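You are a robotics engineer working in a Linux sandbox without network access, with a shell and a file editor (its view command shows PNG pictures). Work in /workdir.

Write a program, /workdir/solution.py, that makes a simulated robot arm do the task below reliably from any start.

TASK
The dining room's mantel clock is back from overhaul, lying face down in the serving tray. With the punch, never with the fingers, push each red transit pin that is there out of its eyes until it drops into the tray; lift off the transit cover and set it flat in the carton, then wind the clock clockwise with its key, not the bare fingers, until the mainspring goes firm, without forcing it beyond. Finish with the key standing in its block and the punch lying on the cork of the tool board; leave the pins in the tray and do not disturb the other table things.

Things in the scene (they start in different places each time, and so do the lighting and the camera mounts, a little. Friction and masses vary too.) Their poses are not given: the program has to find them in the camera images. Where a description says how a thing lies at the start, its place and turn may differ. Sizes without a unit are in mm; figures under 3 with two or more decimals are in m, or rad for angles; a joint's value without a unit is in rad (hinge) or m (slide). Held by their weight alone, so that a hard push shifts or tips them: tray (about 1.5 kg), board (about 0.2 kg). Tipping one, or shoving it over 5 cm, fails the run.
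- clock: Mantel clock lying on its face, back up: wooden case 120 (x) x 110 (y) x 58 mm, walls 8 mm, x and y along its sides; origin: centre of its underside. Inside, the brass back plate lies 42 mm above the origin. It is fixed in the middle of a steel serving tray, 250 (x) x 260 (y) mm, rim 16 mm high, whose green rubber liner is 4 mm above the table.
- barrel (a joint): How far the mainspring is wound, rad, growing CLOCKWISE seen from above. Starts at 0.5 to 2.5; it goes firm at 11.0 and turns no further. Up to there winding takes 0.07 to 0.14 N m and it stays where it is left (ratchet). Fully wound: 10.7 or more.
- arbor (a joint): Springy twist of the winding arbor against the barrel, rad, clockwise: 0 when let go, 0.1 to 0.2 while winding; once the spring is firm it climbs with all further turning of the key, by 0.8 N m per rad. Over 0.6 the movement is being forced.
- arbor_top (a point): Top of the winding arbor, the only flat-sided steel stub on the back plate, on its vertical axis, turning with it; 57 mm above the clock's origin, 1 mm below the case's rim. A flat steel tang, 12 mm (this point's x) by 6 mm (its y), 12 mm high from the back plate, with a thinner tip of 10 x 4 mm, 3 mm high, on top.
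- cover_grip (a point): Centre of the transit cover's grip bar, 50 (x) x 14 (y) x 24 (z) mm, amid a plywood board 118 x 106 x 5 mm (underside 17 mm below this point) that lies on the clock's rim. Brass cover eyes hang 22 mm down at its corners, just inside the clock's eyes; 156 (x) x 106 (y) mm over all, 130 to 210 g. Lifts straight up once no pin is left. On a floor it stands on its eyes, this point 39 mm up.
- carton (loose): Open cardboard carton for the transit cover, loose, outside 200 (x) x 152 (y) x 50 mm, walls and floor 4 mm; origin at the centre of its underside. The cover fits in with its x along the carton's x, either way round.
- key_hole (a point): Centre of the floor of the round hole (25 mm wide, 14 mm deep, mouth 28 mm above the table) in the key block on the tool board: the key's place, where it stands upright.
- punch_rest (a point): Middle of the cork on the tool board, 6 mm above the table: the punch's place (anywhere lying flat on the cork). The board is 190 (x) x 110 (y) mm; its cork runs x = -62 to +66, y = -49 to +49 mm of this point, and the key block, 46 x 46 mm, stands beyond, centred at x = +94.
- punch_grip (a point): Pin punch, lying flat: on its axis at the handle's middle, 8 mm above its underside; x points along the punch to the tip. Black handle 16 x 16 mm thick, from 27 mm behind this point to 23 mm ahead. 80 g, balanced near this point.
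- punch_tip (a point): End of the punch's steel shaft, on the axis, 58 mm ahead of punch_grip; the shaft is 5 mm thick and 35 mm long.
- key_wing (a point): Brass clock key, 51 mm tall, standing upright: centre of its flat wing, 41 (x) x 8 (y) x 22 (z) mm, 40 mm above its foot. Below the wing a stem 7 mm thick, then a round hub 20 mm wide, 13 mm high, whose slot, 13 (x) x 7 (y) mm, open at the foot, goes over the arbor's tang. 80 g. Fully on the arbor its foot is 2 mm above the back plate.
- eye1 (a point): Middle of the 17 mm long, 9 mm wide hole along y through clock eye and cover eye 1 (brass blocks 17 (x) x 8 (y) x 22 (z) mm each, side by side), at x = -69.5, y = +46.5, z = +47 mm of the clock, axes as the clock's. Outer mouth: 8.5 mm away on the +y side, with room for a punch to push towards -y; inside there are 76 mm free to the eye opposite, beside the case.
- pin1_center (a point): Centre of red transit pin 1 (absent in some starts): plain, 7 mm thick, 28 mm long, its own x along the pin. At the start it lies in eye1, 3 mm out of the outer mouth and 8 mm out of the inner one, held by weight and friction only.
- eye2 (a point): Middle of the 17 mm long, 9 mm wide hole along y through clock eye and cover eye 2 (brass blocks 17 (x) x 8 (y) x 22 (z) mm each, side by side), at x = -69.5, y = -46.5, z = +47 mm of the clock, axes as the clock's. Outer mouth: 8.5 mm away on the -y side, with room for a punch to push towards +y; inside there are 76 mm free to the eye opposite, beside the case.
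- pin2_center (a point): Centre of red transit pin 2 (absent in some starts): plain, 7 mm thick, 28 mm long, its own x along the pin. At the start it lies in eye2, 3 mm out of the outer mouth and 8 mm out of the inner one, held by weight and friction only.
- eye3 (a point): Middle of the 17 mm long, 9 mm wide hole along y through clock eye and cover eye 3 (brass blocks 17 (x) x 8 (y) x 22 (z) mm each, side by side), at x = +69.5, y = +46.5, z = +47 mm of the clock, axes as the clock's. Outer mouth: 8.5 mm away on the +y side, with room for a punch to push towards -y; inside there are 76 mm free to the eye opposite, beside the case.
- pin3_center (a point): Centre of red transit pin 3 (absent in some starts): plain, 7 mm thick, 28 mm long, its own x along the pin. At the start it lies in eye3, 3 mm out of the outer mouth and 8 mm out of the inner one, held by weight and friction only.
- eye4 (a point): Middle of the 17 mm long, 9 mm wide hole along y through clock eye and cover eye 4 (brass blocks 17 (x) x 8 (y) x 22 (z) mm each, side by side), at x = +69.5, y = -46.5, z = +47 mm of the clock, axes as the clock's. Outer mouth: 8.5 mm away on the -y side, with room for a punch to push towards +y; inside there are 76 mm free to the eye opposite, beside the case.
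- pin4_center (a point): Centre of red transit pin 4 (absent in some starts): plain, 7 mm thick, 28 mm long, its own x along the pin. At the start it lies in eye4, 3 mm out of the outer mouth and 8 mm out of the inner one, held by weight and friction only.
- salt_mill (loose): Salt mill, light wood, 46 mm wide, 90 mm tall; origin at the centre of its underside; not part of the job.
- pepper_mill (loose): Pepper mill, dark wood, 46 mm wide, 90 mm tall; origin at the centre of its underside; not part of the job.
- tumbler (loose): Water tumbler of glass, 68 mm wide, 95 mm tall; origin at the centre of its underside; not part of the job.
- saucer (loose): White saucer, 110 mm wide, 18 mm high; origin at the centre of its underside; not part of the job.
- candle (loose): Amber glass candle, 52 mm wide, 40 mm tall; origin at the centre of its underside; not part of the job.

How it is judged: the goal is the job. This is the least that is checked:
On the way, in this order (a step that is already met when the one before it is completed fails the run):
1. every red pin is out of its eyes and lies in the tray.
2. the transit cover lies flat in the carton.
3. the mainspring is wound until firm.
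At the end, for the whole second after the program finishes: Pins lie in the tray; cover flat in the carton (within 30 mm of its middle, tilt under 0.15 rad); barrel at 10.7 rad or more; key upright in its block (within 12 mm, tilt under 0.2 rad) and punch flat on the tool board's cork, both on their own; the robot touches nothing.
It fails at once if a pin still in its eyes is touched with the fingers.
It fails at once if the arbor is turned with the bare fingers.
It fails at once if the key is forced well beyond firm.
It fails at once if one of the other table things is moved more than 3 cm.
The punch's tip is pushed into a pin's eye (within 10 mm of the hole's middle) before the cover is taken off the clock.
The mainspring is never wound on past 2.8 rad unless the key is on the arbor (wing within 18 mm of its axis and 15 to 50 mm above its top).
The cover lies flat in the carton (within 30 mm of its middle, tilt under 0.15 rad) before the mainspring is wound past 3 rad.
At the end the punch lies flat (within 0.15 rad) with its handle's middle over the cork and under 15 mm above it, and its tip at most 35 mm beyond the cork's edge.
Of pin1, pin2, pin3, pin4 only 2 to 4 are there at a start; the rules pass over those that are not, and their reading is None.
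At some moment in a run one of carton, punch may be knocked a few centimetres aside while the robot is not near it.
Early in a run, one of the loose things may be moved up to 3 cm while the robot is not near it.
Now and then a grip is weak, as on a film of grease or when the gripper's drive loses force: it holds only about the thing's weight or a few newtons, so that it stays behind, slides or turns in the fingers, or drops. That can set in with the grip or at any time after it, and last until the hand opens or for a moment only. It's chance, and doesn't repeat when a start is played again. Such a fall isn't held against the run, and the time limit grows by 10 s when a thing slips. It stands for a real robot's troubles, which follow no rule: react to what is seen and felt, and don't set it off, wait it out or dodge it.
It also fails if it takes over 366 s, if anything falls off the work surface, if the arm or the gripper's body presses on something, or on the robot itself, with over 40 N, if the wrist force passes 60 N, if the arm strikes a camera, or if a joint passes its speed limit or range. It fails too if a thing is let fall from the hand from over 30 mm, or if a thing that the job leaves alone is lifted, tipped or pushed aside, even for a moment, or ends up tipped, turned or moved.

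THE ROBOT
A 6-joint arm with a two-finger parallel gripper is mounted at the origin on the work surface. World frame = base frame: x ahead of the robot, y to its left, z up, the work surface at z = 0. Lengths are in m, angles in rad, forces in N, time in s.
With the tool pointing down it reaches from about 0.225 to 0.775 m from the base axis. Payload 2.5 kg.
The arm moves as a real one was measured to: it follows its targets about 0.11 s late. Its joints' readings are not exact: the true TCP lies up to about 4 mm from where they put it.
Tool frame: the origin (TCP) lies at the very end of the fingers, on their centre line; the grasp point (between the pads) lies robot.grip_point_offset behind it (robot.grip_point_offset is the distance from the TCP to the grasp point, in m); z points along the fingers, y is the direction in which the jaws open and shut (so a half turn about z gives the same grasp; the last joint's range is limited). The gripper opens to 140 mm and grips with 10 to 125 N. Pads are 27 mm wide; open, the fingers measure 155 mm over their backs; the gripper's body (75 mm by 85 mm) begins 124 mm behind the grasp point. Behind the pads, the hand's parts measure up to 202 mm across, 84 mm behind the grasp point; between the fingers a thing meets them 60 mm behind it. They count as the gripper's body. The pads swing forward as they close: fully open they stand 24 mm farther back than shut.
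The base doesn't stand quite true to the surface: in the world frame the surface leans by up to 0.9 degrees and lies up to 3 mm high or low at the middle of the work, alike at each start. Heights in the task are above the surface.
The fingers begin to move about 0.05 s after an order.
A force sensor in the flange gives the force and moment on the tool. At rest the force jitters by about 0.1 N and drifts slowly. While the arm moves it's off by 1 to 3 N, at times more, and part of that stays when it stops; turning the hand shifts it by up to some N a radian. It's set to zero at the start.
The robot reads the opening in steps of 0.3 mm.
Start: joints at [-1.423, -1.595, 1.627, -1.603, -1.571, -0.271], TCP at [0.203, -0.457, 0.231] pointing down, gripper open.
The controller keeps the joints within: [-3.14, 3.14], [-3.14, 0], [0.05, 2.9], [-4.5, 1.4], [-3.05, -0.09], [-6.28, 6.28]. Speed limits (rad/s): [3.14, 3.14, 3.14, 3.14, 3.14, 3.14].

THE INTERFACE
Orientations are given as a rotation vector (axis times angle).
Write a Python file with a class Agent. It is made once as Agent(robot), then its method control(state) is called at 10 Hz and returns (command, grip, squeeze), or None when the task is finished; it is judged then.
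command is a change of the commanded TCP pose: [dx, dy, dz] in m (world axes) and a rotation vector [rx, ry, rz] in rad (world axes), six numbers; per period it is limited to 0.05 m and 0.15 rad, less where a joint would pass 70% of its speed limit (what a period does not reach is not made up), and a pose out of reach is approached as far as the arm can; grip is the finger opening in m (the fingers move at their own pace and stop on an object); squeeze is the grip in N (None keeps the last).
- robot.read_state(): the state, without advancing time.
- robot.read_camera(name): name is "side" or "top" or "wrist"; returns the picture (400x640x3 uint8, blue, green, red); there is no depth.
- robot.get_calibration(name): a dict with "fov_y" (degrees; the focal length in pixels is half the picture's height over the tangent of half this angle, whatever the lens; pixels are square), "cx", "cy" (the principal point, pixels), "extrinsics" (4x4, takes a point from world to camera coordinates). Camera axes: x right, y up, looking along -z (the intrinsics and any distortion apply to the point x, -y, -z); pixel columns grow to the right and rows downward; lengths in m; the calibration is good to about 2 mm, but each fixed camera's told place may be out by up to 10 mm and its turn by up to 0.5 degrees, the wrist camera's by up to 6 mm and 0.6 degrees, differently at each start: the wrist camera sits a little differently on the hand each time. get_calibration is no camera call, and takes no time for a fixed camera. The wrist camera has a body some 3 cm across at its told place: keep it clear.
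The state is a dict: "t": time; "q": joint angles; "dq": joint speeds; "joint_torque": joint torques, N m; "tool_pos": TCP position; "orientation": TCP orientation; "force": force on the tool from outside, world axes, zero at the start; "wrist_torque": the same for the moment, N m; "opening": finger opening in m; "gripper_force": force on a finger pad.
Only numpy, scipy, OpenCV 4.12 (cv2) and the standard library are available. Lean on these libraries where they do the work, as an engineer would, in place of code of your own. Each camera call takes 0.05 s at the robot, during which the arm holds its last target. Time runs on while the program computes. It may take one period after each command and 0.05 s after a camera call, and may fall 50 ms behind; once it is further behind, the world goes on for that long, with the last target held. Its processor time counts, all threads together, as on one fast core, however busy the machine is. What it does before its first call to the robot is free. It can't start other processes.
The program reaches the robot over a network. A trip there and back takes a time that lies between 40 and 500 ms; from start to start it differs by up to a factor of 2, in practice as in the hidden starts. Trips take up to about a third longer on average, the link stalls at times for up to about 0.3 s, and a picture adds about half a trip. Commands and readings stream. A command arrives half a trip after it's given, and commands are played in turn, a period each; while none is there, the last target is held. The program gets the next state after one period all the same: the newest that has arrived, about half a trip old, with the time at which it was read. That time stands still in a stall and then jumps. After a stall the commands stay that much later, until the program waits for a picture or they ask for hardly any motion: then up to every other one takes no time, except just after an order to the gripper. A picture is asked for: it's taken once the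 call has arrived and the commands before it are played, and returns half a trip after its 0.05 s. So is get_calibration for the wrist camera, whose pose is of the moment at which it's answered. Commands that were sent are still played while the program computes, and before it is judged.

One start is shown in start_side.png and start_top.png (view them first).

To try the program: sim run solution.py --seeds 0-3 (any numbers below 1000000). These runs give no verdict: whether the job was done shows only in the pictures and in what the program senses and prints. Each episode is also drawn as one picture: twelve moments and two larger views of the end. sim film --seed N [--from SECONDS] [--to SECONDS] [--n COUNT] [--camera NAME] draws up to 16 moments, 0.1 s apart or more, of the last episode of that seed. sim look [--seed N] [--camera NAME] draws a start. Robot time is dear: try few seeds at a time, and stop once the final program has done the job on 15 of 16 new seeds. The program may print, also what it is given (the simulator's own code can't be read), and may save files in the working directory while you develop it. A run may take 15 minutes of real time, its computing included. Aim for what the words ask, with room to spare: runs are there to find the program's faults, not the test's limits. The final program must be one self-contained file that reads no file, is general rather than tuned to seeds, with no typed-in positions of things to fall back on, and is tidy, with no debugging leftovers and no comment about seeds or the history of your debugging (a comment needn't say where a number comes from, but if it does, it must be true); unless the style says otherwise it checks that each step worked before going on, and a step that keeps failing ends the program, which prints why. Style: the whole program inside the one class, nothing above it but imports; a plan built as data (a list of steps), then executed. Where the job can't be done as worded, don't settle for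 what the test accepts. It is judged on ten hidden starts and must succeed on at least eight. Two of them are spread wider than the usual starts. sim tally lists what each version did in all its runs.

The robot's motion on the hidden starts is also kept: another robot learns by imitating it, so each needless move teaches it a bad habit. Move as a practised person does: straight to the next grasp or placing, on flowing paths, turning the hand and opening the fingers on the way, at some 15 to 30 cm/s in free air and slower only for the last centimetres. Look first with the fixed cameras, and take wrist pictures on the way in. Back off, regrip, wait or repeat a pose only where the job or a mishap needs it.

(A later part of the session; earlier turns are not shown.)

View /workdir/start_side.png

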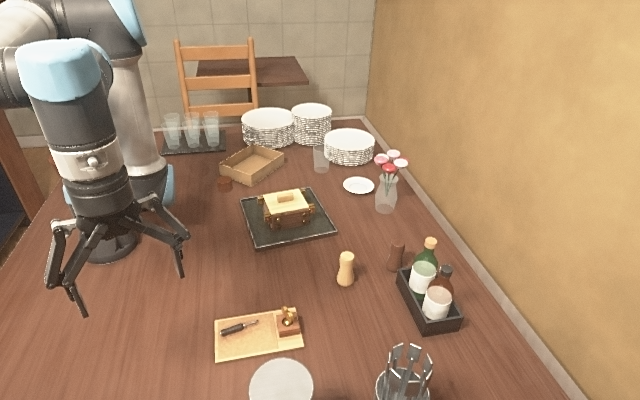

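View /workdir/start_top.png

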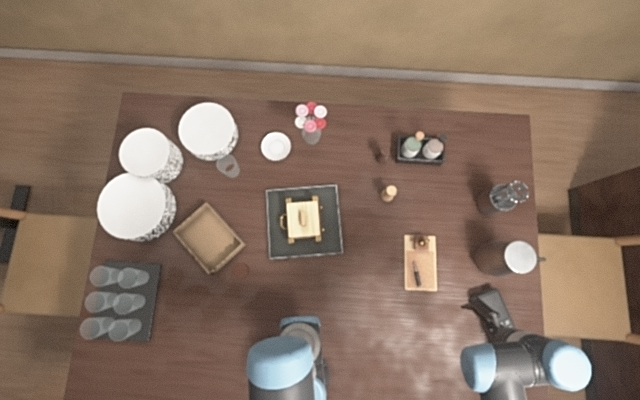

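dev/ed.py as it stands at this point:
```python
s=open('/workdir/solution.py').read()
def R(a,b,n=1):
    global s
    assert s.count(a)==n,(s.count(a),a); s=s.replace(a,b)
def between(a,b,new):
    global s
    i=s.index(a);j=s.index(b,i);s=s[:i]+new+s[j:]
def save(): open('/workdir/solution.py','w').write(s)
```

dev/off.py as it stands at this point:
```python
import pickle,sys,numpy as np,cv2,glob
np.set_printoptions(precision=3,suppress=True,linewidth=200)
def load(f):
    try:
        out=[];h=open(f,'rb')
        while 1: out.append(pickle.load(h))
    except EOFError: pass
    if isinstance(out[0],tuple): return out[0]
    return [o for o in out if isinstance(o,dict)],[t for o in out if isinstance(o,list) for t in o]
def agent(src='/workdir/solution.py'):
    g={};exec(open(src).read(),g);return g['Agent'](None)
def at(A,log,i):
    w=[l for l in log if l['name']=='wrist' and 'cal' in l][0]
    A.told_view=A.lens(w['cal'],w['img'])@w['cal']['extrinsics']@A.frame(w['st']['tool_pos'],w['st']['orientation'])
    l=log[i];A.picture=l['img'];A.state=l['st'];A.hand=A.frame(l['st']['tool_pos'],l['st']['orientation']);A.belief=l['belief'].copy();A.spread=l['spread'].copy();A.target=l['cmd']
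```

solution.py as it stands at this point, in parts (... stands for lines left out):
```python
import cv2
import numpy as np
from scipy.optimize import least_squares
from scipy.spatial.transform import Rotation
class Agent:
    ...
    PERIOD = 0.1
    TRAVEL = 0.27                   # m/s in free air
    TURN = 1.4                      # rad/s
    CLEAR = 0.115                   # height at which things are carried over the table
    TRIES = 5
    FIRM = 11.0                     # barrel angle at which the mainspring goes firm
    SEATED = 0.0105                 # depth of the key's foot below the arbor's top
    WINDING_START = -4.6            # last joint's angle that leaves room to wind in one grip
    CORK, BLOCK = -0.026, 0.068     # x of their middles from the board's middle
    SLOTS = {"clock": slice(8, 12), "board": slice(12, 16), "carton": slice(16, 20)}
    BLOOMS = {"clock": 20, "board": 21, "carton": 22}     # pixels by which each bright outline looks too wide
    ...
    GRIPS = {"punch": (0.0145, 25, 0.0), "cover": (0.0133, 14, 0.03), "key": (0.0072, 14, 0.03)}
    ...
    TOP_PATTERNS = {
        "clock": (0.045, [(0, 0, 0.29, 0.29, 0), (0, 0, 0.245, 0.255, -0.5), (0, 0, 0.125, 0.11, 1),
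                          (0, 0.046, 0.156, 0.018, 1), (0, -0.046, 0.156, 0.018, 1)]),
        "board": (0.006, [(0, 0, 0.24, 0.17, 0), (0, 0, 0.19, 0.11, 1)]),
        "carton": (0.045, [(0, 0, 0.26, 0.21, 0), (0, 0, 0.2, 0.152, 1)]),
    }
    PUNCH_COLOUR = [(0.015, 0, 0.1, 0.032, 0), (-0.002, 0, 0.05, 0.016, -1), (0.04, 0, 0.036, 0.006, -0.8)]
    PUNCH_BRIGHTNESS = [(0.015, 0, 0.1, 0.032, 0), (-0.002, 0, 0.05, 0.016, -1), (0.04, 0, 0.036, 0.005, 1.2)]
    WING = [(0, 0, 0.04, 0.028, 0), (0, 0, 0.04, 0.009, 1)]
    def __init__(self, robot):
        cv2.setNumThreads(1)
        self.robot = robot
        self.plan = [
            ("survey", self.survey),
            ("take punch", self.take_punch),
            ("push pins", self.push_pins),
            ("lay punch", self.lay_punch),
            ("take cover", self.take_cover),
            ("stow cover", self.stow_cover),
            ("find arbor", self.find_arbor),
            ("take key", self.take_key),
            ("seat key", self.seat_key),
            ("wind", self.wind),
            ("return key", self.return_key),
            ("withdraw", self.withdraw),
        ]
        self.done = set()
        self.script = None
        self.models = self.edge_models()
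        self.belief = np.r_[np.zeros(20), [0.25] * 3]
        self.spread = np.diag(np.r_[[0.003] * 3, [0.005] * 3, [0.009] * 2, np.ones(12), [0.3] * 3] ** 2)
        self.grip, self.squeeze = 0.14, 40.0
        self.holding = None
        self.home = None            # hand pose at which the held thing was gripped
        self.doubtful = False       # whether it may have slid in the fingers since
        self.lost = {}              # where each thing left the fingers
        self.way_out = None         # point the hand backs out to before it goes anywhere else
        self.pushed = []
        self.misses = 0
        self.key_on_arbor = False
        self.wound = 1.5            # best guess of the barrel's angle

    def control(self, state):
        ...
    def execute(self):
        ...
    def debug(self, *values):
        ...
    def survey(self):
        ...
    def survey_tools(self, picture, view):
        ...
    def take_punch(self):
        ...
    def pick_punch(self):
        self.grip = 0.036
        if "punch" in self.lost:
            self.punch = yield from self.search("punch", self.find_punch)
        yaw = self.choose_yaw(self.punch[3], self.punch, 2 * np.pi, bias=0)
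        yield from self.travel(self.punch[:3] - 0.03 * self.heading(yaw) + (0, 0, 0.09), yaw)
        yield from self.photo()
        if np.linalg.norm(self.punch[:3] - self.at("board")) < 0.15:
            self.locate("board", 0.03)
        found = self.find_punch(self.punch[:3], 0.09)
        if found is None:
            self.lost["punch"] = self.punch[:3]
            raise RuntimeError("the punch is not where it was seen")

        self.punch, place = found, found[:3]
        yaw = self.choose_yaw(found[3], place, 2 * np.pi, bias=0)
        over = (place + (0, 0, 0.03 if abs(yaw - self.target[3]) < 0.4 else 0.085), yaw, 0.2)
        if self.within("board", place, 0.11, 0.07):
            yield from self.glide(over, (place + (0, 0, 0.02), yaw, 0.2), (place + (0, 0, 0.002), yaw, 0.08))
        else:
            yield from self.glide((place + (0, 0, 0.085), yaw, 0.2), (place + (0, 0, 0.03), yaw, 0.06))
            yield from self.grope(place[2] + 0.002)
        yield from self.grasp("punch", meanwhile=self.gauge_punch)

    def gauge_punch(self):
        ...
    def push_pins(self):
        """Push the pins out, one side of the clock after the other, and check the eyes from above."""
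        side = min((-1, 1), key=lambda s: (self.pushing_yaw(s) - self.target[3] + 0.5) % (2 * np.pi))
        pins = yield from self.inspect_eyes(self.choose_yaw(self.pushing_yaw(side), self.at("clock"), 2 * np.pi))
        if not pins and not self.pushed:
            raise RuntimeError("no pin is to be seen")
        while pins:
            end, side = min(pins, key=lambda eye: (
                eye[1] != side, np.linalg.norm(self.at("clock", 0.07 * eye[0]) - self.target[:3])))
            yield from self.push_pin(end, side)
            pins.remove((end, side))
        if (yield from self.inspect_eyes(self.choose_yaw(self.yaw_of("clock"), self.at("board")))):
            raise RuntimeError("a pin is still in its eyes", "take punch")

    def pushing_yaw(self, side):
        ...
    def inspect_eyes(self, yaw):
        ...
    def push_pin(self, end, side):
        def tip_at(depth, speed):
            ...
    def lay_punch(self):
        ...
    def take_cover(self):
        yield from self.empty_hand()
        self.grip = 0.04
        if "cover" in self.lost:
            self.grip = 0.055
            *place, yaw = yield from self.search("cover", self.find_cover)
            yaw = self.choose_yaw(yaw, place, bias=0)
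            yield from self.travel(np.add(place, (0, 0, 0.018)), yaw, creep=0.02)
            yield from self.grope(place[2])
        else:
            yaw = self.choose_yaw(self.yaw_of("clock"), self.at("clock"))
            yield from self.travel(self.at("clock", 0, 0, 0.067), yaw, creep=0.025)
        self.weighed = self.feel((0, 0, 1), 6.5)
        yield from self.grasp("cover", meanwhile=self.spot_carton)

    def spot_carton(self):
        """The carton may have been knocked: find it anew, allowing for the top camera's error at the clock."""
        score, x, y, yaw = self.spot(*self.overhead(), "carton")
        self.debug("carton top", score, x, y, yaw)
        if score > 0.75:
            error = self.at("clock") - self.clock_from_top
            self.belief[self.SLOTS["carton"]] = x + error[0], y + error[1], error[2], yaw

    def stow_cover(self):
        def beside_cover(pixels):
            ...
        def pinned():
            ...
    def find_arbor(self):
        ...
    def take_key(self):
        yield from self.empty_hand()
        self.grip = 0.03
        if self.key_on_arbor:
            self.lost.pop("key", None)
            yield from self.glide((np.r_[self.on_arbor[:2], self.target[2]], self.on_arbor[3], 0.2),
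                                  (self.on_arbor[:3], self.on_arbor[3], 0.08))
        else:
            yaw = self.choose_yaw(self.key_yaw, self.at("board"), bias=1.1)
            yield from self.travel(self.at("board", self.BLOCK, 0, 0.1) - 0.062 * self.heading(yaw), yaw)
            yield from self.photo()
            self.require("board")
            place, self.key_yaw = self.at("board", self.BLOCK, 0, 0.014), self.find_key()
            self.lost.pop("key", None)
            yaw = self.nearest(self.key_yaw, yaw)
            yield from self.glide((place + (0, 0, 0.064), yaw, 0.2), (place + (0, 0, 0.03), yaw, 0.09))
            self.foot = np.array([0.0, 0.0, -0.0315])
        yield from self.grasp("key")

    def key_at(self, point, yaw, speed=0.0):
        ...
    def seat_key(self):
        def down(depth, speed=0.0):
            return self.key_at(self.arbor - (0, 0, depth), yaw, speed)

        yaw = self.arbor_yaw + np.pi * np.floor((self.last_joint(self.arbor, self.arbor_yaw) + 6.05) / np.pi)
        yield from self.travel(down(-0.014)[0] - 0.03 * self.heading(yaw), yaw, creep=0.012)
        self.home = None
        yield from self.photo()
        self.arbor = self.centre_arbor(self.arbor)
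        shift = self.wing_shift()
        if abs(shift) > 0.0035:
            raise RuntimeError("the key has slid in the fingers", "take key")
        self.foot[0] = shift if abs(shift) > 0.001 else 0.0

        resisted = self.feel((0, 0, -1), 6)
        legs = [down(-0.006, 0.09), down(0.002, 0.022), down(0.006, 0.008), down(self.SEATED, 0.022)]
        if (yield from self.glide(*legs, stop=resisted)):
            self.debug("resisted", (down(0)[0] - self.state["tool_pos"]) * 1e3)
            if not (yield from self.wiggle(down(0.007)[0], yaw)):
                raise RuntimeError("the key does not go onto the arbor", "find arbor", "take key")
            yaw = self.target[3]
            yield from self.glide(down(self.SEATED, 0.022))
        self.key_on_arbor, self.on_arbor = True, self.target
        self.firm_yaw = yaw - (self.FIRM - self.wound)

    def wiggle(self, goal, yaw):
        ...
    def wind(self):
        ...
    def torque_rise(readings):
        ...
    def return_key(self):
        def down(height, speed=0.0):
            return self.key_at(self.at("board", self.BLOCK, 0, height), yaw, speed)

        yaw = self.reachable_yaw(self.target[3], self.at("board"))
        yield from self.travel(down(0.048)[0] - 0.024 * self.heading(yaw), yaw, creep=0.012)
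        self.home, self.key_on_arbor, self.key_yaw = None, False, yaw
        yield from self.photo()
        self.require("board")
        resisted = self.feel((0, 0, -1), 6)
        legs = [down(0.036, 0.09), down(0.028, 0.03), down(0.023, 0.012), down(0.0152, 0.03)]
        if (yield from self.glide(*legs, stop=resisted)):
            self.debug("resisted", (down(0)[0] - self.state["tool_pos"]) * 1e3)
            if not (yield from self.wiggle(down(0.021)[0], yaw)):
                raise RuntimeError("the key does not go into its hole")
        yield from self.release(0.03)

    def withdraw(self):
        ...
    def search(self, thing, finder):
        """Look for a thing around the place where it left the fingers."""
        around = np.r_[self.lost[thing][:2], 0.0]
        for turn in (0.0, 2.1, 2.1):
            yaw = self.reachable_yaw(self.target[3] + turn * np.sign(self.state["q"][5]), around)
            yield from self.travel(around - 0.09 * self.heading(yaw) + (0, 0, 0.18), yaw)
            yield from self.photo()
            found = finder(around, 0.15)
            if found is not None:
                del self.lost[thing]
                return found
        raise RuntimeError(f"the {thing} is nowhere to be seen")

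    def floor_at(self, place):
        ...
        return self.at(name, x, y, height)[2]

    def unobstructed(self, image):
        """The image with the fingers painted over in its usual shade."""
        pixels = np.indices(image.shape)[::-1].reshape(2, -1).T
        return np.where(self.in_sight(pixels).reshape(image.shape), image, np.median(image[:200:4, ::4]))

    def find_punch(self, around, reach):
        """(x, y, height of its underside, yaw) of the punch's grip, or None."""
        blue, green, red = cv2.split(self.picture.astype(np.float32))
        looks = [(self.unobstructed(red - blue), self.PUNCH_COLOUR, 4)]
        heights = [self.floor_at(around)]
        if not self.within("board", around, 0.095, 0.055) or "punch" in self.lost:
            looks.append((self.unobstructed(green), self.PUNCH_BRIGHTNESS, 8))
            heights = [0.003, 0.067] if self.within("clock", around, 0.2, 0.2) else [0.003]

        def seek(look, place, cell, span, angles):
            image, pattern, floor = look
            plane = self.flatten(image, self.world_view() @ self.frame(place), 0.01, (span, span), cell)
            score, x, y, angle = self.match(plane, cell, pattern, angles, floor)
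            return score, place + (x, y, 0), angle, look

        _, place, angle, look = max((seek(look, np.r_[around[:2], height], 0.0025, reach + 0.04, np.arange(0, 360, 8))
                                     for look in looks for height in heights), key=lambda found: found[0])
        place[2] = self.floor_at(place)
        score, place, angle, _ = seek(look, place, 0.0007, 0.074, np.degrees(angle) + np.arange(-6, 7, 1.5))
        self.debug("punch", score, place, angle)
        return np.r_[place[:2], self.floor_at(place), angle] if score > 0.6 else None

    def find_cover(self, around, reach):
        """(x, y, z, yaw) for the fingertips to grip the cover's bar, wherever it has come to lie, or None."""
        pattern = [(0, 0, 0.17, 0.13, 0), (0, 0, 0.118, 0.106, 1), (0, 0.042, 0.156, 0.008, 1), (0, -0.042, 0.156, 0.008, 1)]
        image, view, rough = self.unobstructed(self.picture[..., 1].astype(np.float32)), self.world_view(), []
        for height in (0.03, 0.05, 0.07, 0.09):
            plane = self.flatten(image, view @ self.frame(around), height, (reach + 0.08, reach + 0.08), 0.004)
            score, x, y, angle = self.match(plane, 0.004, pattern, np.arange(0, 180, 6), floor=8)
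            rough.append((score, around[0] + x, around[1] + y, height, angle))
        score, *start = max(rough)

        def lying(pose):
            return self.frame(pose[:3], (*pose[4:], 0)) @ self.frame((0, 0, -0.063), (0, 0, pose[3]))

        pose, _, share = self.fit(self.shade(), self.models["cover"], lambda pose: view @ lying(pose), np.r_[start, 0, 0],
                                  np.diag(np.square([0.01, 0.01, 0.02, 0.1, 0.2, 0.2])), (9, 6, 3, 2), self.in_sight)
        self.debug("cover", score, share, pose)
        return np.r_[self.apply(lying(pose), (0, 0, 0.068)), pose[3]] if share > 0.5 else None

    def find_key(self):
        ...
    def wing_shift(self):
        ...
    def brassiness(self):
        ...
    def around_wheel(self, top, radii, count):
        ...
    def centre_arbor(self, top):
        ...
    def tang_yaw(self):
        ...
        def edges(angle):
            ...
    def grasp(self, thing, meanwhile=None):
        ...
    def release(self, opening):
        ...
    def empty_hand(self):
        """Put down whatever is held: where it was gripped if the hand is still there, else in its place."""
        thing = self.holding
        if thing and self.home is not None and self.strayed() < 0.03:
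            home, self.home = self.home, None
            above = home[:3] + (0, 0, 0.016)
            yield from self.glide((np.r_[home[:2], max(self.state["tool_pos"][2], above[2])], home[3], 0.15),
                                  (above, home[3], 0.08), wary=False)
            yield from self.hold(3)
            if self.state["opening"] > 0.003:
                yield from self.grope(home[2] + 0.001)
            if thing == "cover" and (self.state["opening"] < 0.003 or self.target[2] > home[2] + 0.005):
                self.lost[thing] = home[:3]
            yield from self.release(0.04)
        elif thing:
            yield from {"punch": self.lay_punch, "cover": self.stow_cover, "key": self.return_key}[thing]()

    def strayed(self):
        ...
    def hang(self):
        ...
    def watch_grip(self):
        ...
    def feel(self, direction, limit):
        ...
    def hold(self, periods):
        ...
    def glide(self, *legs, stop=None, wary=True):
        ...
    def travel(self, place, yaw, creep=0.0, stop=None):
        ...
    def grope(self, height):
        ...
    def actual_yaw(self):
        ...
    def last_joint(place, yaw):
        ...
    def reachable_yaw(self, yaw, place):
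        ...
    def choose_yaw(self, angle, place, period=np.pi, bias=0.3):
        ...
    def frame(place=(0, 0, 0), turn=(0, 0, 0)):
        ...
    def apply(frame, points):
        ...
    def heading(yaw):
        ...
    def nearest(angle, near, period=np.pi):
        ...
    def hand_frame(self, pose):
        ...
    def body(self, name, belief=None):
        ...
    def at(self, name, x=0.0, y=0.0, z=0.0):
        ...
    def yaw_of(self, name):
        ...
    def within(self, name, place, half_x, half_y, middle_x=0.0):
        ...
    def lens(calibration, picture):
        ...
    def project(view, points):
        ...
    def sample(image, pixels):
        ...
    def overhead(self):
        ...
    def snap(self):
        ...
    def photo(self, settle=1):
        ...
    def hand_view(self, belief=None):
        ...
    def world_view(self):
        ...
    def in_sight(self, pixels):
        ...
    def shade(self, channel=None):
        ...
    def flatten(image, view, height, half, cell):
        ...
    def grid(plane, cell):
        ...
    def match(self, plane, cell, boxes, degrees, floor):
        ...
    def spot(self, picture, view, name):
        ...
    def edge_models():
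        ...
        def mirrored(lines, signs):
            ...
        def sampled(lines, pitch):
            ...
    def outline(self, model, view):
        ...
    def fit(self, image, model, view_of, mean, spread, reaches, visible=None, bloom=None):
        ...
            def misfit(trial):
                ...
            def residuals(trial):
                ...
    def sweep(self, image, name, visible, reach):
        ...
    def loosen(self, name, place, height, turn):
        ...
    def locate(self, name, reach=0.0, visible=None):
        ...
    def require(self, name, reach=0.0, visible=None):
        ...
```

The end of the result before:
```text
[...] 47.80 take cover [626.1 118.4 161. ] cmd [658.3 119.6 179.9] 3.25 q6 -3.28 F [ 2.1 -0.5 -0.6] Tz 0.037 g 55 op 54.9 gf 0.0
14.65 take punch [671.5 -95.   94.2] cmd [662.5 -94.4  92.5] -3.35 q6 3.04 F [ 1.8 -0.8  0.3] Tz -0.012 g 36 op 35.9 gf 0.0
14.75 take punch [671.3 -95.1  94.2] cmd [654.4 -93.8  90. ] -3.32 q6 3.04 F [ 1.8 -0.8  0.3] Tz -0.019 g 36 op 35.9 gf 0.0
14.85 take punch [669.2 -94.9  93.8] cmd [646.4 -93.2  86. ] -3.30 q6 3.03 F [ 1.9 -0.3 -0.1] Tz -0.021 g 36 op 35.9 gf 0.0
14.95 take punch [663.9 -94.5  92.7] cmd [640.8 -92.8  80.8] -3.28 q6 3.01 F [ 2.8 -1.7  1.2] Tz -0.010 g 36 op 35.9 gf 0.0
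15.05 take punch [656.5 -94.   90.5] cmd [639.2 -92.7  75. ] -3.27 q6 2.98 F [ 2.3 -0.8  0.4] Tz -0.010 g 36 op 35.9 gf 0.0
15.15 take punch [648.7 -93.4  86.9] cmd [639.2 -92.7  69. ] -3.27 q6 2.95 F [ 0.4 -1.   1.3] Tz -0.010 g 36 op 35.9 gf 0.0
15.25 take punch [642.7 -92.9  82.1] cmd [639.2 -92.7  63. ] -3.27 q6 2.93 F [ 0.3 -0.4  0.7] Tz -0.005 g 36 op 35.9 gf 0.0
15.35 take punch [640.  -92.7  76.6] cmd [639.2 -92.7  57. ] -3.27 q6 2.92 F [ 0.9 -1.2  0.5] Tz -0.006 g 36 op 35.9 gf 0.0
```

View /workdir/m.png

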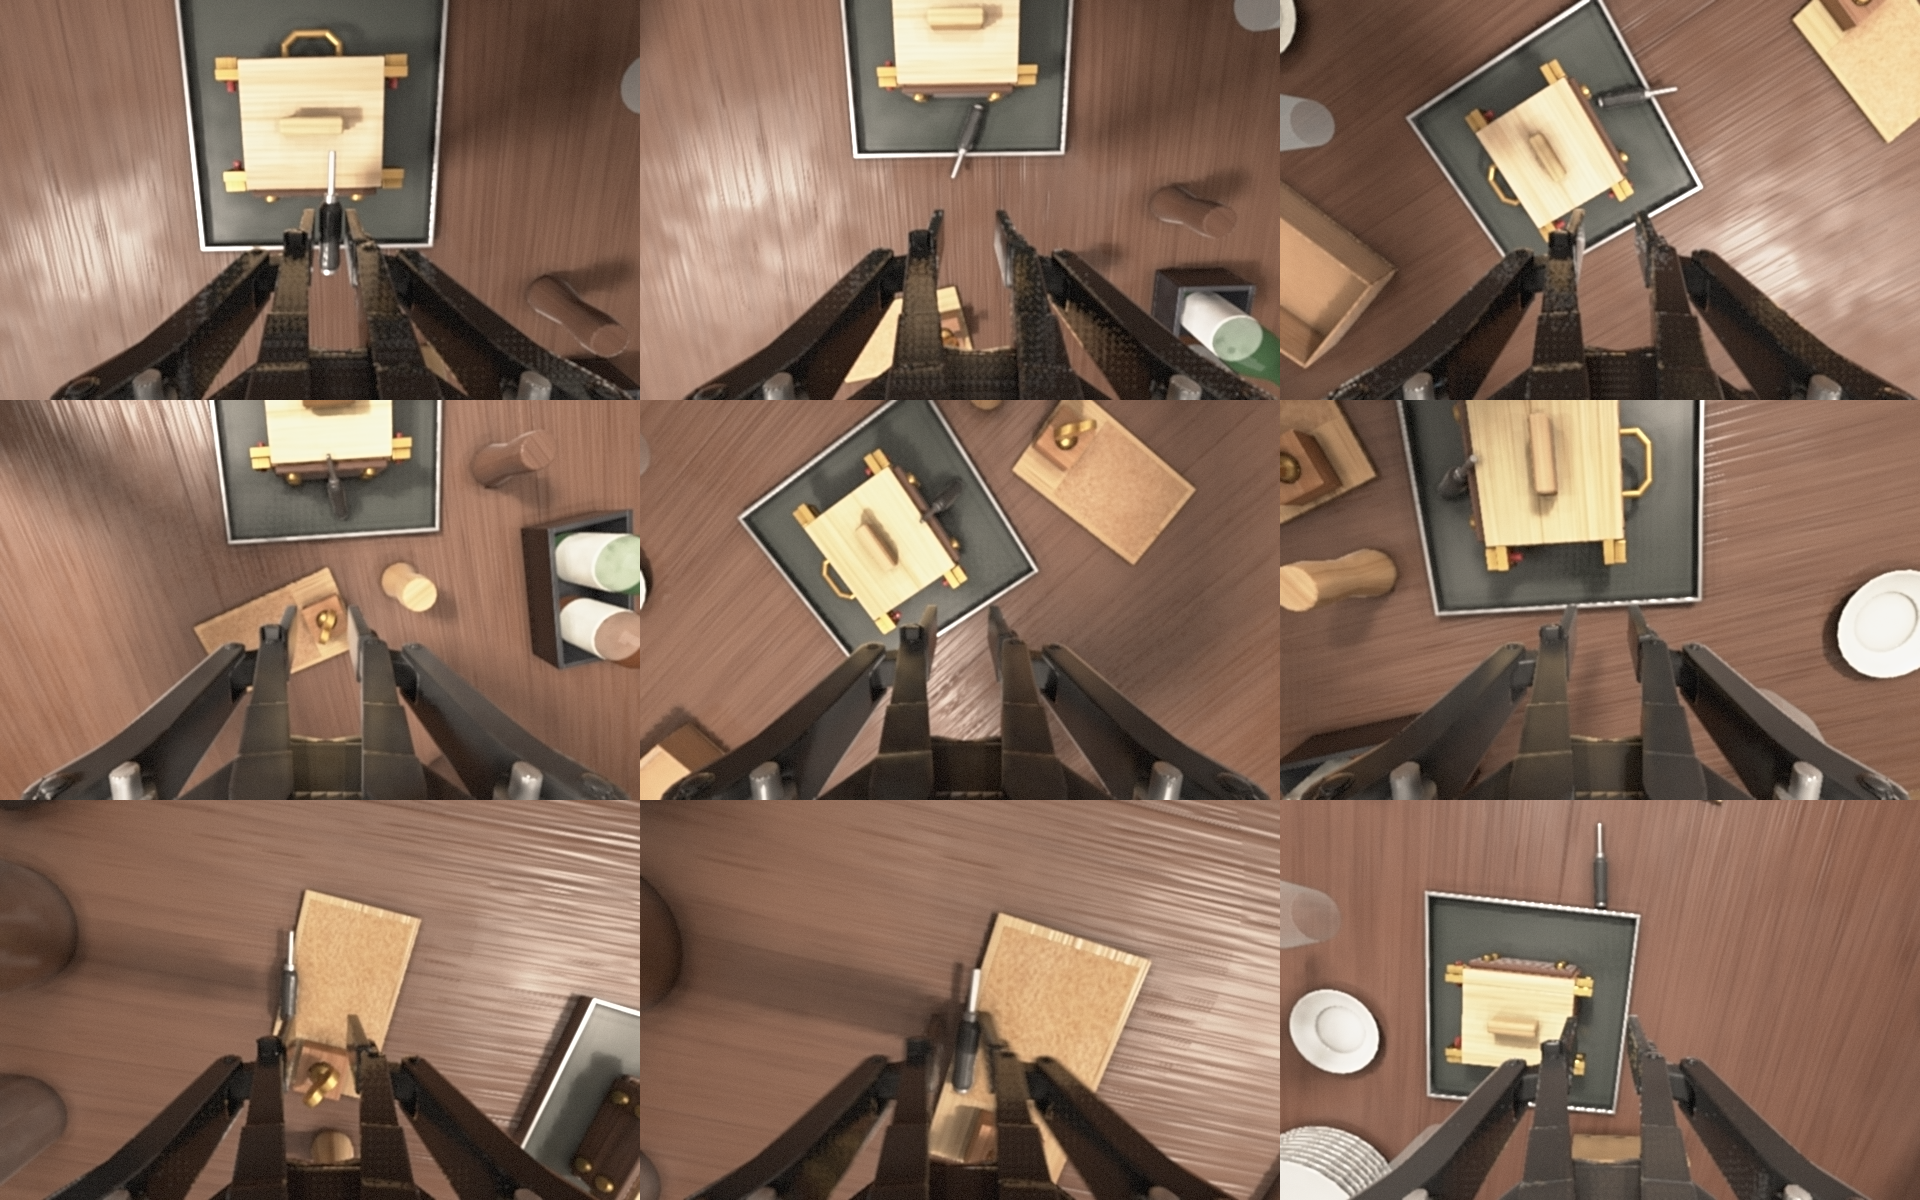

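```bash
cd /workdir/dev; python3 - <<'E'
import ed;from ed import R,between,save
between("    def find_punch(","    def find_cover",'''    def find_punch(self, around, reach):
        """(x, y, height of its underside, yaw) of the punch's grip, or None."""
        blue, green, red = cv2.split(self.picture.astype(np.float32))
        colour, brightness = self.unobstructed(red - blue), self.unobstructed(np.log(green + 10))

        def seek(by_colour, place, cell, span, degrees):
            def thin(plane, operation, width):
                size = 2 * int(width / cell / 2) + 1
                return cv2.morphologyEx(plane, operation, cv2.getStructuringElement(cv2.MORPH_ELLIPSE, (size, size)))

            plane = self.flatten(colour if by_colour else brightness, self.world_view() @ self.frame(place), 0.01, (span, span), cell)
            if by_colour:
                plane, pattern = -thin(plane, cv2.MORPH_BLACKHAT, 0.026) / 40, self.PUNCH_COLOUR
            else:
                plane, pattern = thin(plane, cv2.MORPH_TOPHAT, 0.009) - thin(plane, cv2.MORPH_BLACKHAT, 0.024), self.PUNCH_BRIGHTNESS
                plane = np.clip(plane, -0.35, 0.5)
            score, x, y, angle = self.match(plane, cell, pattern, degrees, floor=0.08)
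            return score, by_colour, place + (x, y, 0), angle

        def refined(by_colour, height):
            _, _, place, angle = seek(by_colour, np.r_[around[:2], height], 0.002, reach + 0.04, np.arange(0, 360, 8))
            if abs(self.floor_at(place) - height) > 0.03:
                return 0.0, by_colour, place, angle
            place[2] = self.floor_at(place)
            return seek(by_colour, place, 0.0008, 0.074, np.degrees(angle) + np.arange(-6, 7, 1.5))

        score, _, place, angle = refined(True, 0.003)
        if score < 0.75:
            others = [refined(False, 0.003), refined(True, 0.067)]
            score, _, place, angle = max(others + [(score, True, place, angle)], key=lambda found: found[0])
        self.debug("punch", score, place, angle)
        return np.r_[place[:2], self.floor_at(place), angle] if score > 0.55 else None

''')
R('''        over = (place + (0, 0, 0.03 if abs(yaw - self.target[3]) < 0.4 else 0.085), yaw, 0.2)
        if self.within("board", place, 0.11, 0.07):
            yield from self.glide(over, (place + (0, 0, 0.02), yaw, 0.2), (place + (0, 0, 0.002), yaw, 0.08))
        else:
            yield from self.glide((place + (0, 0, 0.085), yaw, 0.2), (place + (0, 0, 0.03), yaw, 0.06))
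            yield from self.grope(place[2] + 0.002)
''','''        if self.within("board", place, 0.055, 0.052, -0.04):
            over = 0.03 if abs(yaw - self.target[3]) < 0.4 else 0.085
            yield from self.glide(*[(place + (0, 0, z), yaw, speed) for z, speed in ((over, 0.2), (0.02, 0.2), (0.002, 0.08))])
        else:
            over = 0.075 if self.within("clock", place, 0.105, 0.1) else 0.03
            yield from self.glide((place + (0, 0, 0.085), yaw, 0.2), (place + (0, 0, over), yaw, 0.1))
            yield from self.grope(place[2] + 0.002)
''')
R('''        if score > 0.75:
            error =''','''        if score > 0.75 and self.within("carton", (x, y, 0), 0.13, 0.13):
            error =''')
R('''            yaw = self.choose_yaw(yaw, place, bias=0)
            yield from self.travel(np.add(place, (0, 0, 0.018)), yaw, creep=0.02)
''','''            if self.within("carton", place, 0.025, 0.025) and place[2] < self.at("carton")[2] + 0.041:
                self.done.add("stow cover")
                return
            yaw = self.choose_yaw(yaw, place, bias=0)
            yield from self.travel(np.add(place, (0, 0, 0.01)), yaw, creep=0.025)
''')
R('''            above = home[:3] + (0, 0, 0.016)
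            yield from self.glide((np.r_[home[:2], max(self.state["tool_pos"][2], above[2])], home[3], 0.15),
                                  (above, home[3], 0.08), wary=False)
''','''            above = np.r_[home[:2], min(self.target[2], home[2] + 0.018)]
            yield from self.glide((np.r_[home[:2], self.target[2]], home[3], 0.15), (above, home[3], 0.1), wary=False)
''')
R('''            yield from self.glide((np.r_[self.on_arbor[:2], self.target[2]], self.on_arbor[3], 0.2),
                                  (self.on_arbor[:3], self.on_arbor[3], 0.08))
''','''            *place, yaw, _ = self.on_arbor
            if self.target[2] > place[2] + 0.025:
                yield from self.travel(np.add(place, (0, 0, 0.025)), yaw, creep=0.02)
            elif self.target[2] > place[2] + 0.003:
                yield from self.glide((np.r_[place[:2], self.target[2]], yaw, 0.1))
            yield from self.grope(place[2])
''')
R('''        if abs(shift) > 0.0035:
            raise RuntimeError("the key has slid in the fingers", "take key")
        self.foot[0] = shift if abs(shift) > 0.001 else 0.0
''','''        if shift > (0.001 if self.doubtful else 0.0025):
            # From the camera, a key that hangs lower seems to reach further forward.
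            self.foot[2], self.doubtful = self.foot[2] - min(4 * shift, 0.015), True
            raise RuntimeError("the key has slid in the fingers", "take key")
        self.foot[0] = shift if abs(shift) > 0.001 else 0.0
''')
between('''        yield from self.travel(down(0.048)''','''        yield from self.release(0.03)''','''        yield from self.travel(down(0.052)[0] - 0.024 * self.heading(yaw), yaw, creep=0.012)
        self.home, self.key_on_arbor, self.key_yaw = None, False, yaw
        yield from self.photo()
        self.require("board")
        resisted = self.feel((0, 0, -1), 6)
        if self.doubtful:
            yield from self.glide(down(0.048, 0.09))
            yield from self.grope(down(0.0152)[0][2])
        elif (yield from self.glide(down(0.038, 0.09), down(0.028, 0.035), down(0.023, 0.014), down(0.0152, 0.035), stop=resisted)):
            self.debug("resisted", (down(0)[0] - self.state["tool_pos"]) * 1e3)
            if not (yield from self.wiggle(down(0.023)[0], yaw)):
                self.doubtful = True
                raise RuntimeError("the key does not go into its hole")
''')
save()
E
cat > t4.py <<'E'
from off import *
import time
for f in sorted(glob.glob('../data/r_[78]*')):
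    log,_=load(f);A=agent();A.debug=lambda *a:print('(%.2f %s %.2f)'%a[1:],end=' ') if a[0]=='punch' else 0;print(f[-14:-4],end=' ')
    for i,l in enumerate(log):
        if l['tag'] in('take punch','withdraw') and l['cmd'][2]>.05:
            at(A,log,i);t=time.process_time();A.done=set()
            if l['tag']=='withdraw': A.locate('board');A.find_punch(A.at('board',A.CORK),.09)
            elif l['cmd'][2]>.17: print('S',end='');A.find_punch(l['cmd'][:3]+.09*A.heading(l['cmd'][3]),.15);print(round(time.process_time()-t,2),end=' ')
            else: A.locate('board',.03) if i==2 else 0;A.find_punch(l['extra']['punch'][:3],.09)
    print(round(time.process_time()-t,2))
E
python3 t4.py
```

```text
7611435754 (0.91 [ 0.349 -0.261  0.002] 0.20) (0.90 [ 0.367 -0.273  0.003] 2.84) 0.12
7611446647 (0.87 [ 0.344 -0.281  0.002] 4.66) (0.87 [ 0.297 -0.345  0.003] 5.78) (0.85 [ 0.294 -0.345  0.003] 5.78) (0.92 [ 0.335 -0.288  0.004] 5.78) (0.93 [ 0.335 -0.287  0.003] 5.78) 0.13
7611458894 (0.85 [ 0.456 -0.333  0.001] 5.53) (0.89 [ 0.46  -0.358  0.002] 3.16) 0.11
7611591095 (0.91 [ 0.505 -0.285  0.002] 0.45) (0.89 [ 0.521 -0.259  0.003] 3.24) 0.14
7744141556 (0.89 [ 0.398 -0.424  0.002] 0.39) (0.89 [ 0.419 -0.405  0.002] 3.12) 0.1
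7745497488 (0.91 [ 0.444 -0.478  0.002] 2.12) (0.92 [ 0.446 -0.464  0.002] 3.05) 0.12
7757128493 (0.90 [ 0.338 -0.341  0.003] 5.64) (0.91 [ 0.354 -0.346  0.003] 3.29) 0.12
7759355198 (0.89 [ 0.495 -0.359  0.001] 4.13) (0.91 [ 0.524 -0.378  0.002] 3.02) 0.09
8050051491 (0.91 [ 0.376 -0.363  0.001] 5.92) S(0.63 [ 0.492 -0.018  0.067] 3.16) 0.23 S(0.61 [0.493 0.06  0.067] 0.06) 0.22 (0.62 [0.462 0.035 0.067] -0.03) S(0.72 [0.494 0.082 0.004] 3.18) 0.22 (0.71 [0.497 0.081 0.004] 3.16) (0.74 [0.509 0.081 0.004] 0.00) S(0.71 [0.495 0.082 0.004] 3.19) 0.21 (0.73 [0.507 0.081 0.004] -0.05) (0.74 [0.509 0.082 0.004] -0.03) S(0.72 [0.496 0.082 0.004] 3.16) 0.15 (0.73 [0.507 0.081 0.004] -0.05) (0.74 [0.509 0.081 0.004] -0.03) 0.12
8050051769 (0.92 [ 0.444 -0.214  0.003] 5.00) S(0.89 [ 0.507 -0.061 -0.002] 4.91) 0.09 (0.91 [ 0.507 -0.057 -0.002] 4.91) (0.92 [ 0.444 -0.218  0.004] 4.91) 0.06
8050342011 (0.86 [ 0.418 -0.329  0.002] 3.30) (0.69 [ 0.429 -0.36   0.002] 3.21) (0.83 [ 0.435 -0.304  0.003] 3.35) 0.05
8050375276 (0.90 [ 0.387 -0.32   0.002] 0.17) S(0.57 [ 0.432 -0.096  0.004] 4.58) 0.16 S(0.73 [ 0.462 -0.115  0.004] 3.91) 0.15 (0.76 [ 0.569 -0.038  0.004] 6.03) S(0.75 [ 0.566 -0.038  0.004] 6.08) 0.15 (0.74 [ 0.563 -0.042  0.004] 6.08) 0.11
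```

```bash
cd /workdir/dev; python3 - <<'E'
from off import *
A=agent();rows=[]
for f,i in (('8050051491',5),('8050051491',6),('8050051491',9),('8050375276',4)):
    log,_=load(f'../data/r_{f}.pkl');at(A,log,i);l=log[i];c=l['cmd'][:3]+.09*A.heading(l['cmd'][3]);c[2]=0
    p=A.flatten(A.picture,A.world_view()@A.frame(c),.013,(.19,.19),.001);g=np.log(p[...,1]+10);col=p[...,2]-p[...,0]
    k=lambda n:cv2.getStructuringElement(2,(n,n));v=lambda a:cv2.cvtColor(np.clip(a*200+128,0,255).astype('u1'),8)
    rows.append(np.hstack([p.astype('u1'),v(cv2.morphologyEx(g,cv2.MORPH_TOPHAT,k(9))),v(-cv2.morphologyEx(g,cv2.MORPH_BLACKHAT,k(25))),v(-cv2.morphologyEx(col,cv2.MORPH_BLACKHAT,k(27))/60)]))
cv2.imwrite('../m.png',np.vstack(rows))
E
```

View /workdir/m.png

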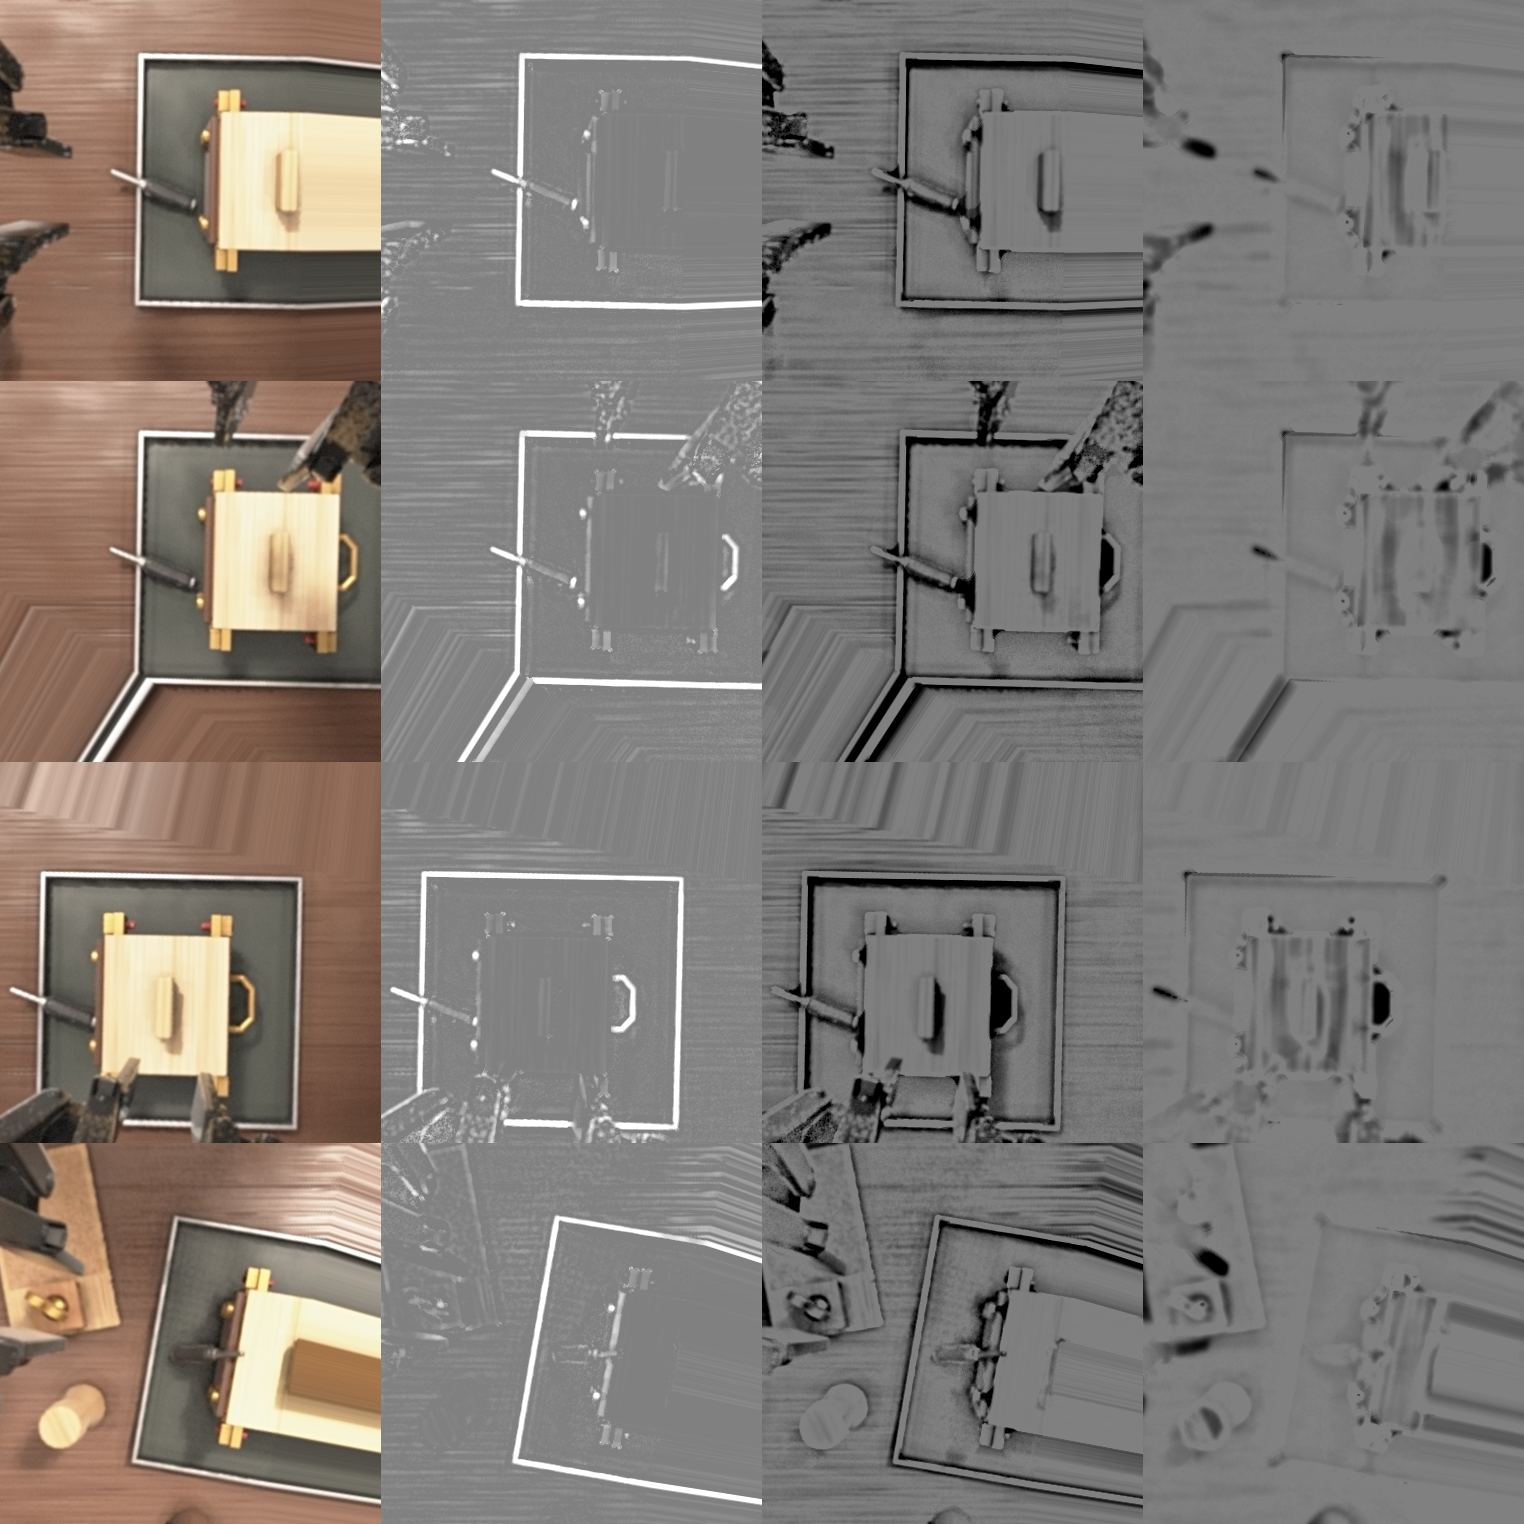

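```bash
cd /workdir/dev; python3 - <<'E'
import ed;from ed import R,between,save
between("    def find_punch(","    def find_cover",'''    def find_punch(self, around, reach):
        """(x, y, height of its underside, yaw) of the punch's grip, or None."""
        blue, green, red = cv2.split(self.picture.astype(np.float32))
        colour, brightness = self.unobstructed(red - blue), self.unobstructed(np.log(green + 10))

        def narrow(plane, operation, width):
            return cv2.morphologyEx(plane, operation, cv2.getStructuringElement(cv2.MORPH_ELLIPSE, (width | 1,) * 2))

        def seek(in_tray, place, cell, span, degrees):
            """Grey on wood or cork; on the tray's grey liner, a dark handle with a bright shaft."""
            view, mm = self.world_view() @ self.frame(place), 0.001 / cell
            warm, light = (self.flatten(image, view, 0.01, (span, span), cell) for image in (colour, brightness))
            x, y = self.grid(warm, cell)
            x, y, _ = abs(self.apply(np.linalg.inv(self.body("clock")), place + np.dstack([x, y, 0 * x]))).transpose(2, 0, 1)
            beyond_rim = np.maximum(x - 0.125, y - 0.13)
            if in_tray:
                clock = narrow(np.uint8((warm > 25) & (beyond_rim < -0.02)), cv2.MORPH_DILATE, round(12 * mm))
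                shaft = np.clip(narrow(light, cv2.MORPH_TOPHAT, round(9 * mm)) - 0.2, 0, 0.3)
                handle = narrow(cv2.GaussianBlur(light, (0, 0), 2.5 * mm), cv2.MORPH_BLACKHAT, round(30 * mm))
                plane = (shaft - np.minimum(handle, 0.25) * (shaft == 0)) * (clock == 0) * (abs(beyond_rim + 0.003) > 0.007)
            else:
                plane = -narrow(warm, cv2.MORPH_BLACKHAT, round(26 * mm)) / 70 * ((beyond_rim > 0) | (place[2] > 0.04))
            score, x, y, angle = self.match(plane, cell, self.PUNCH_IN_TRAY if in_tray else self.PUNCH, degrees, floor=0.05)
            return score, place + (x, y, 0), angle

        found = []
        for in_tray, height, enough in ((False, 0.003, 0.62), (True, 0.004, 0.55), (False, 0.067, 0.8)):
            _, place, angle = seek(in_tray, np.r_[around[:2], height], 0.002, reach + 0.04, np.arange(0, 360, 8))
            if abs(self.floor_at(place) - height) < 0.03:
                place[2] = self.floor_at(place)
                score, place, angle = seek(in_tray, place, 0.0008, 0.074, np.degrees(angle) + np.arange(-6, 7, 1.5))
                self.debug("punch", score, place, angle)
                found.append((score - enough, *place[:2], self.floor_at(place), angle))
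            if not self.within("clock", around, 0.13 + reach, 0.13 + reach) or (found and max(found)[0] > 0.15):
                break
        return np.array(max(found)[1:]) if found and max(found)[0] > 0 else None

''')
R("PUNCH_COLOUR","PUNCH",2);R("PUNCH_BRIGHTNESS","PUNCH_IN_TRAY")
R('''            found = finder(around, 0.15)
''','''            if thing == "punch":
                self.locate("clock")
            found = finder(around, 0.15)
''')
save()
E
sed -i "s/print('S',end='');/print('\\\\n S',end='');A.locate('clock');/" t4.py; python3 t4.py
```

```text
7611435754 (0.91 [ 0.349 -0.261  0.002] 0.20) (0.89 [ 0.367 -0.273  0.003] 2.84) 0.12
7611446647 (0.87 [ 0.344 -0.281  0.002] 4.66) (0.86 [ 0.297 -0.345  0.003] 5.78) (0.85 [ 0.294 -0.345  0.003] 5.78) (0.92 [ 0.335 -0.288  0.004] 5.78) (0.93 [ 0.335 -0.287  0.003] 5.78) 0.13
7611458894 (0.85 [ 0.456 -0.333  0.001] 5.53) (0.89 [ 0.46  -0.358  0.002] 3.16) 0.13
7611591095 (0.90 [ 0.505 -0.285  0.002] 0.45) (0.89 [ 0.521 -0.259  0.003] 3.24) 0.17
7744141556 (0.89 [ 0.398 -0.424  0.002] 0.39) (0.89 [ 0.419 -0.405  0.002] 3.12) 0.12
7745497488 (0.91 [ 0.444 -0.478  0.002] 2.12) (0.92 [ 0.446 -0.464  0.002] 3.05) 0.13
7757128493 (0.90 [ 0.338 -0.341  0.003] 5.64) (0.91 [ 0.354 -0.346  0.003] 3.29) 0.13
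7759355198 (0.89 [ 0.495 -0.359  0.001] 4.13) (0.90 [ 0.524 -0.378  0.002] 3.02) 0.15
8050051491 (0.91 [ 0.376 -0.363  0.001] 5.92) 
 S(0.43 [ 0.492 -0.146 -0.004] 4.63) (0.65 [ 0.525 -0.085  0.003] 1.18) (0.62 [ 0.492 -0.018  0.066] 3.16) 0.47 
 S(0.42 [ 0.489 -0.142 -0.004] 1.37) (0.61 [ 0.522 -0.087  0.003] 1.17) (0.60 [0.493 0.06  0.066] 0.06) 0.5 (0.26 [ 0.38   0.078 -0.004] 4.78) (0.61 [ 0.499 -0.082  0.004] 1.18) (0.61 [0.462 0.035 0.067] -0.03) 
 S(0.44 [ 0.489 -0.139 -0.004] 0.95) (0.62 [ 0.522 -0.086  0.003] 1.23) 0.42 (0.45 [ 0.378 -0.042 -0.004] 1.50) (0.57 [0.551 0.088 0.004] 5.86) (0.35 [ 0.381  0.025 -0.004] 1.57) (0.57 [ 0.5   -0.084  0.004] 1.17) 
 S(0.44 [ 0.491 -0.14  -0.004] 1.06) (0.63 [ 0.523 -0.086  0.003] 1.22) 0.42 (0.16 [ 0.384  0.081 -0.004] 5.03) (0.57 [0.554 0.088 0.004] 5.97) (0.35 [ 0.381  0.029 -0.004] 1.57) (0.58 [ 0.5   -0.084  0.004] 1.08) 
 S(0.44 [ 0.49  -0.142 -0.004] 1.09) (0.62 [ 0.523 -0.086  0.003] 1.23) 0.48 (0.16 [ 0.385  0.081 -0.004] 5.05) (0.58 [0.554 0.088 0.004] 5.95) (0.31 [ 0.381  0.035 -0.004] 1.57) (0.58 [ 0.499 -0.085  0.004] 1.08) 0.24
8050051769 (0.92 [ 0.444 -0.214  0.003] 5.00) 
 S(0.89 [ 0.507 -0.061 -0.002] 4.91) 0.17 (0.91 [ 0.507 -0.057 -0.002] 4.91) (0.92 [ 0.444 -0.218  0.004] 4.91) 0.11
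8050342011 (0.86 [ 0.418 -0.329  0.002] 3.30) (0.69 [ 0.429 -0.36   0.002] 3.21) (0.82 [ 0.435 -0.304  0.003] 3.35) 0.09
8050375276 (0.90 [ 0.387 -0.32   0.002] 0.17) 
 S(0.52 [ 0.604 -0.326 -0.003] 3.60) (0.61 [ 0.552 -0.196  0.004] 1.20) 0.38 
 S(0.50 [ 0.529 -0.326 -0.003] 4.83) (0.63 [ 0.551 -0.198  0.003] 1.12) 0.32 (0.13 [0.644 0.01  0.004] 3.26) (0.58 [ 0.555 -0.199  0.004] 0.58) 
 S(0.73 [ 0.489 -0.303  0.003] 3.32) (0.61 [ 0.63  -0.125  0.003] 4.49) 0.31 (0.24 [ 0.553  0.03  -0.002] -0.10) (0.53 [ 0.644 -0.098  0.004] 3.26) 0.22
```

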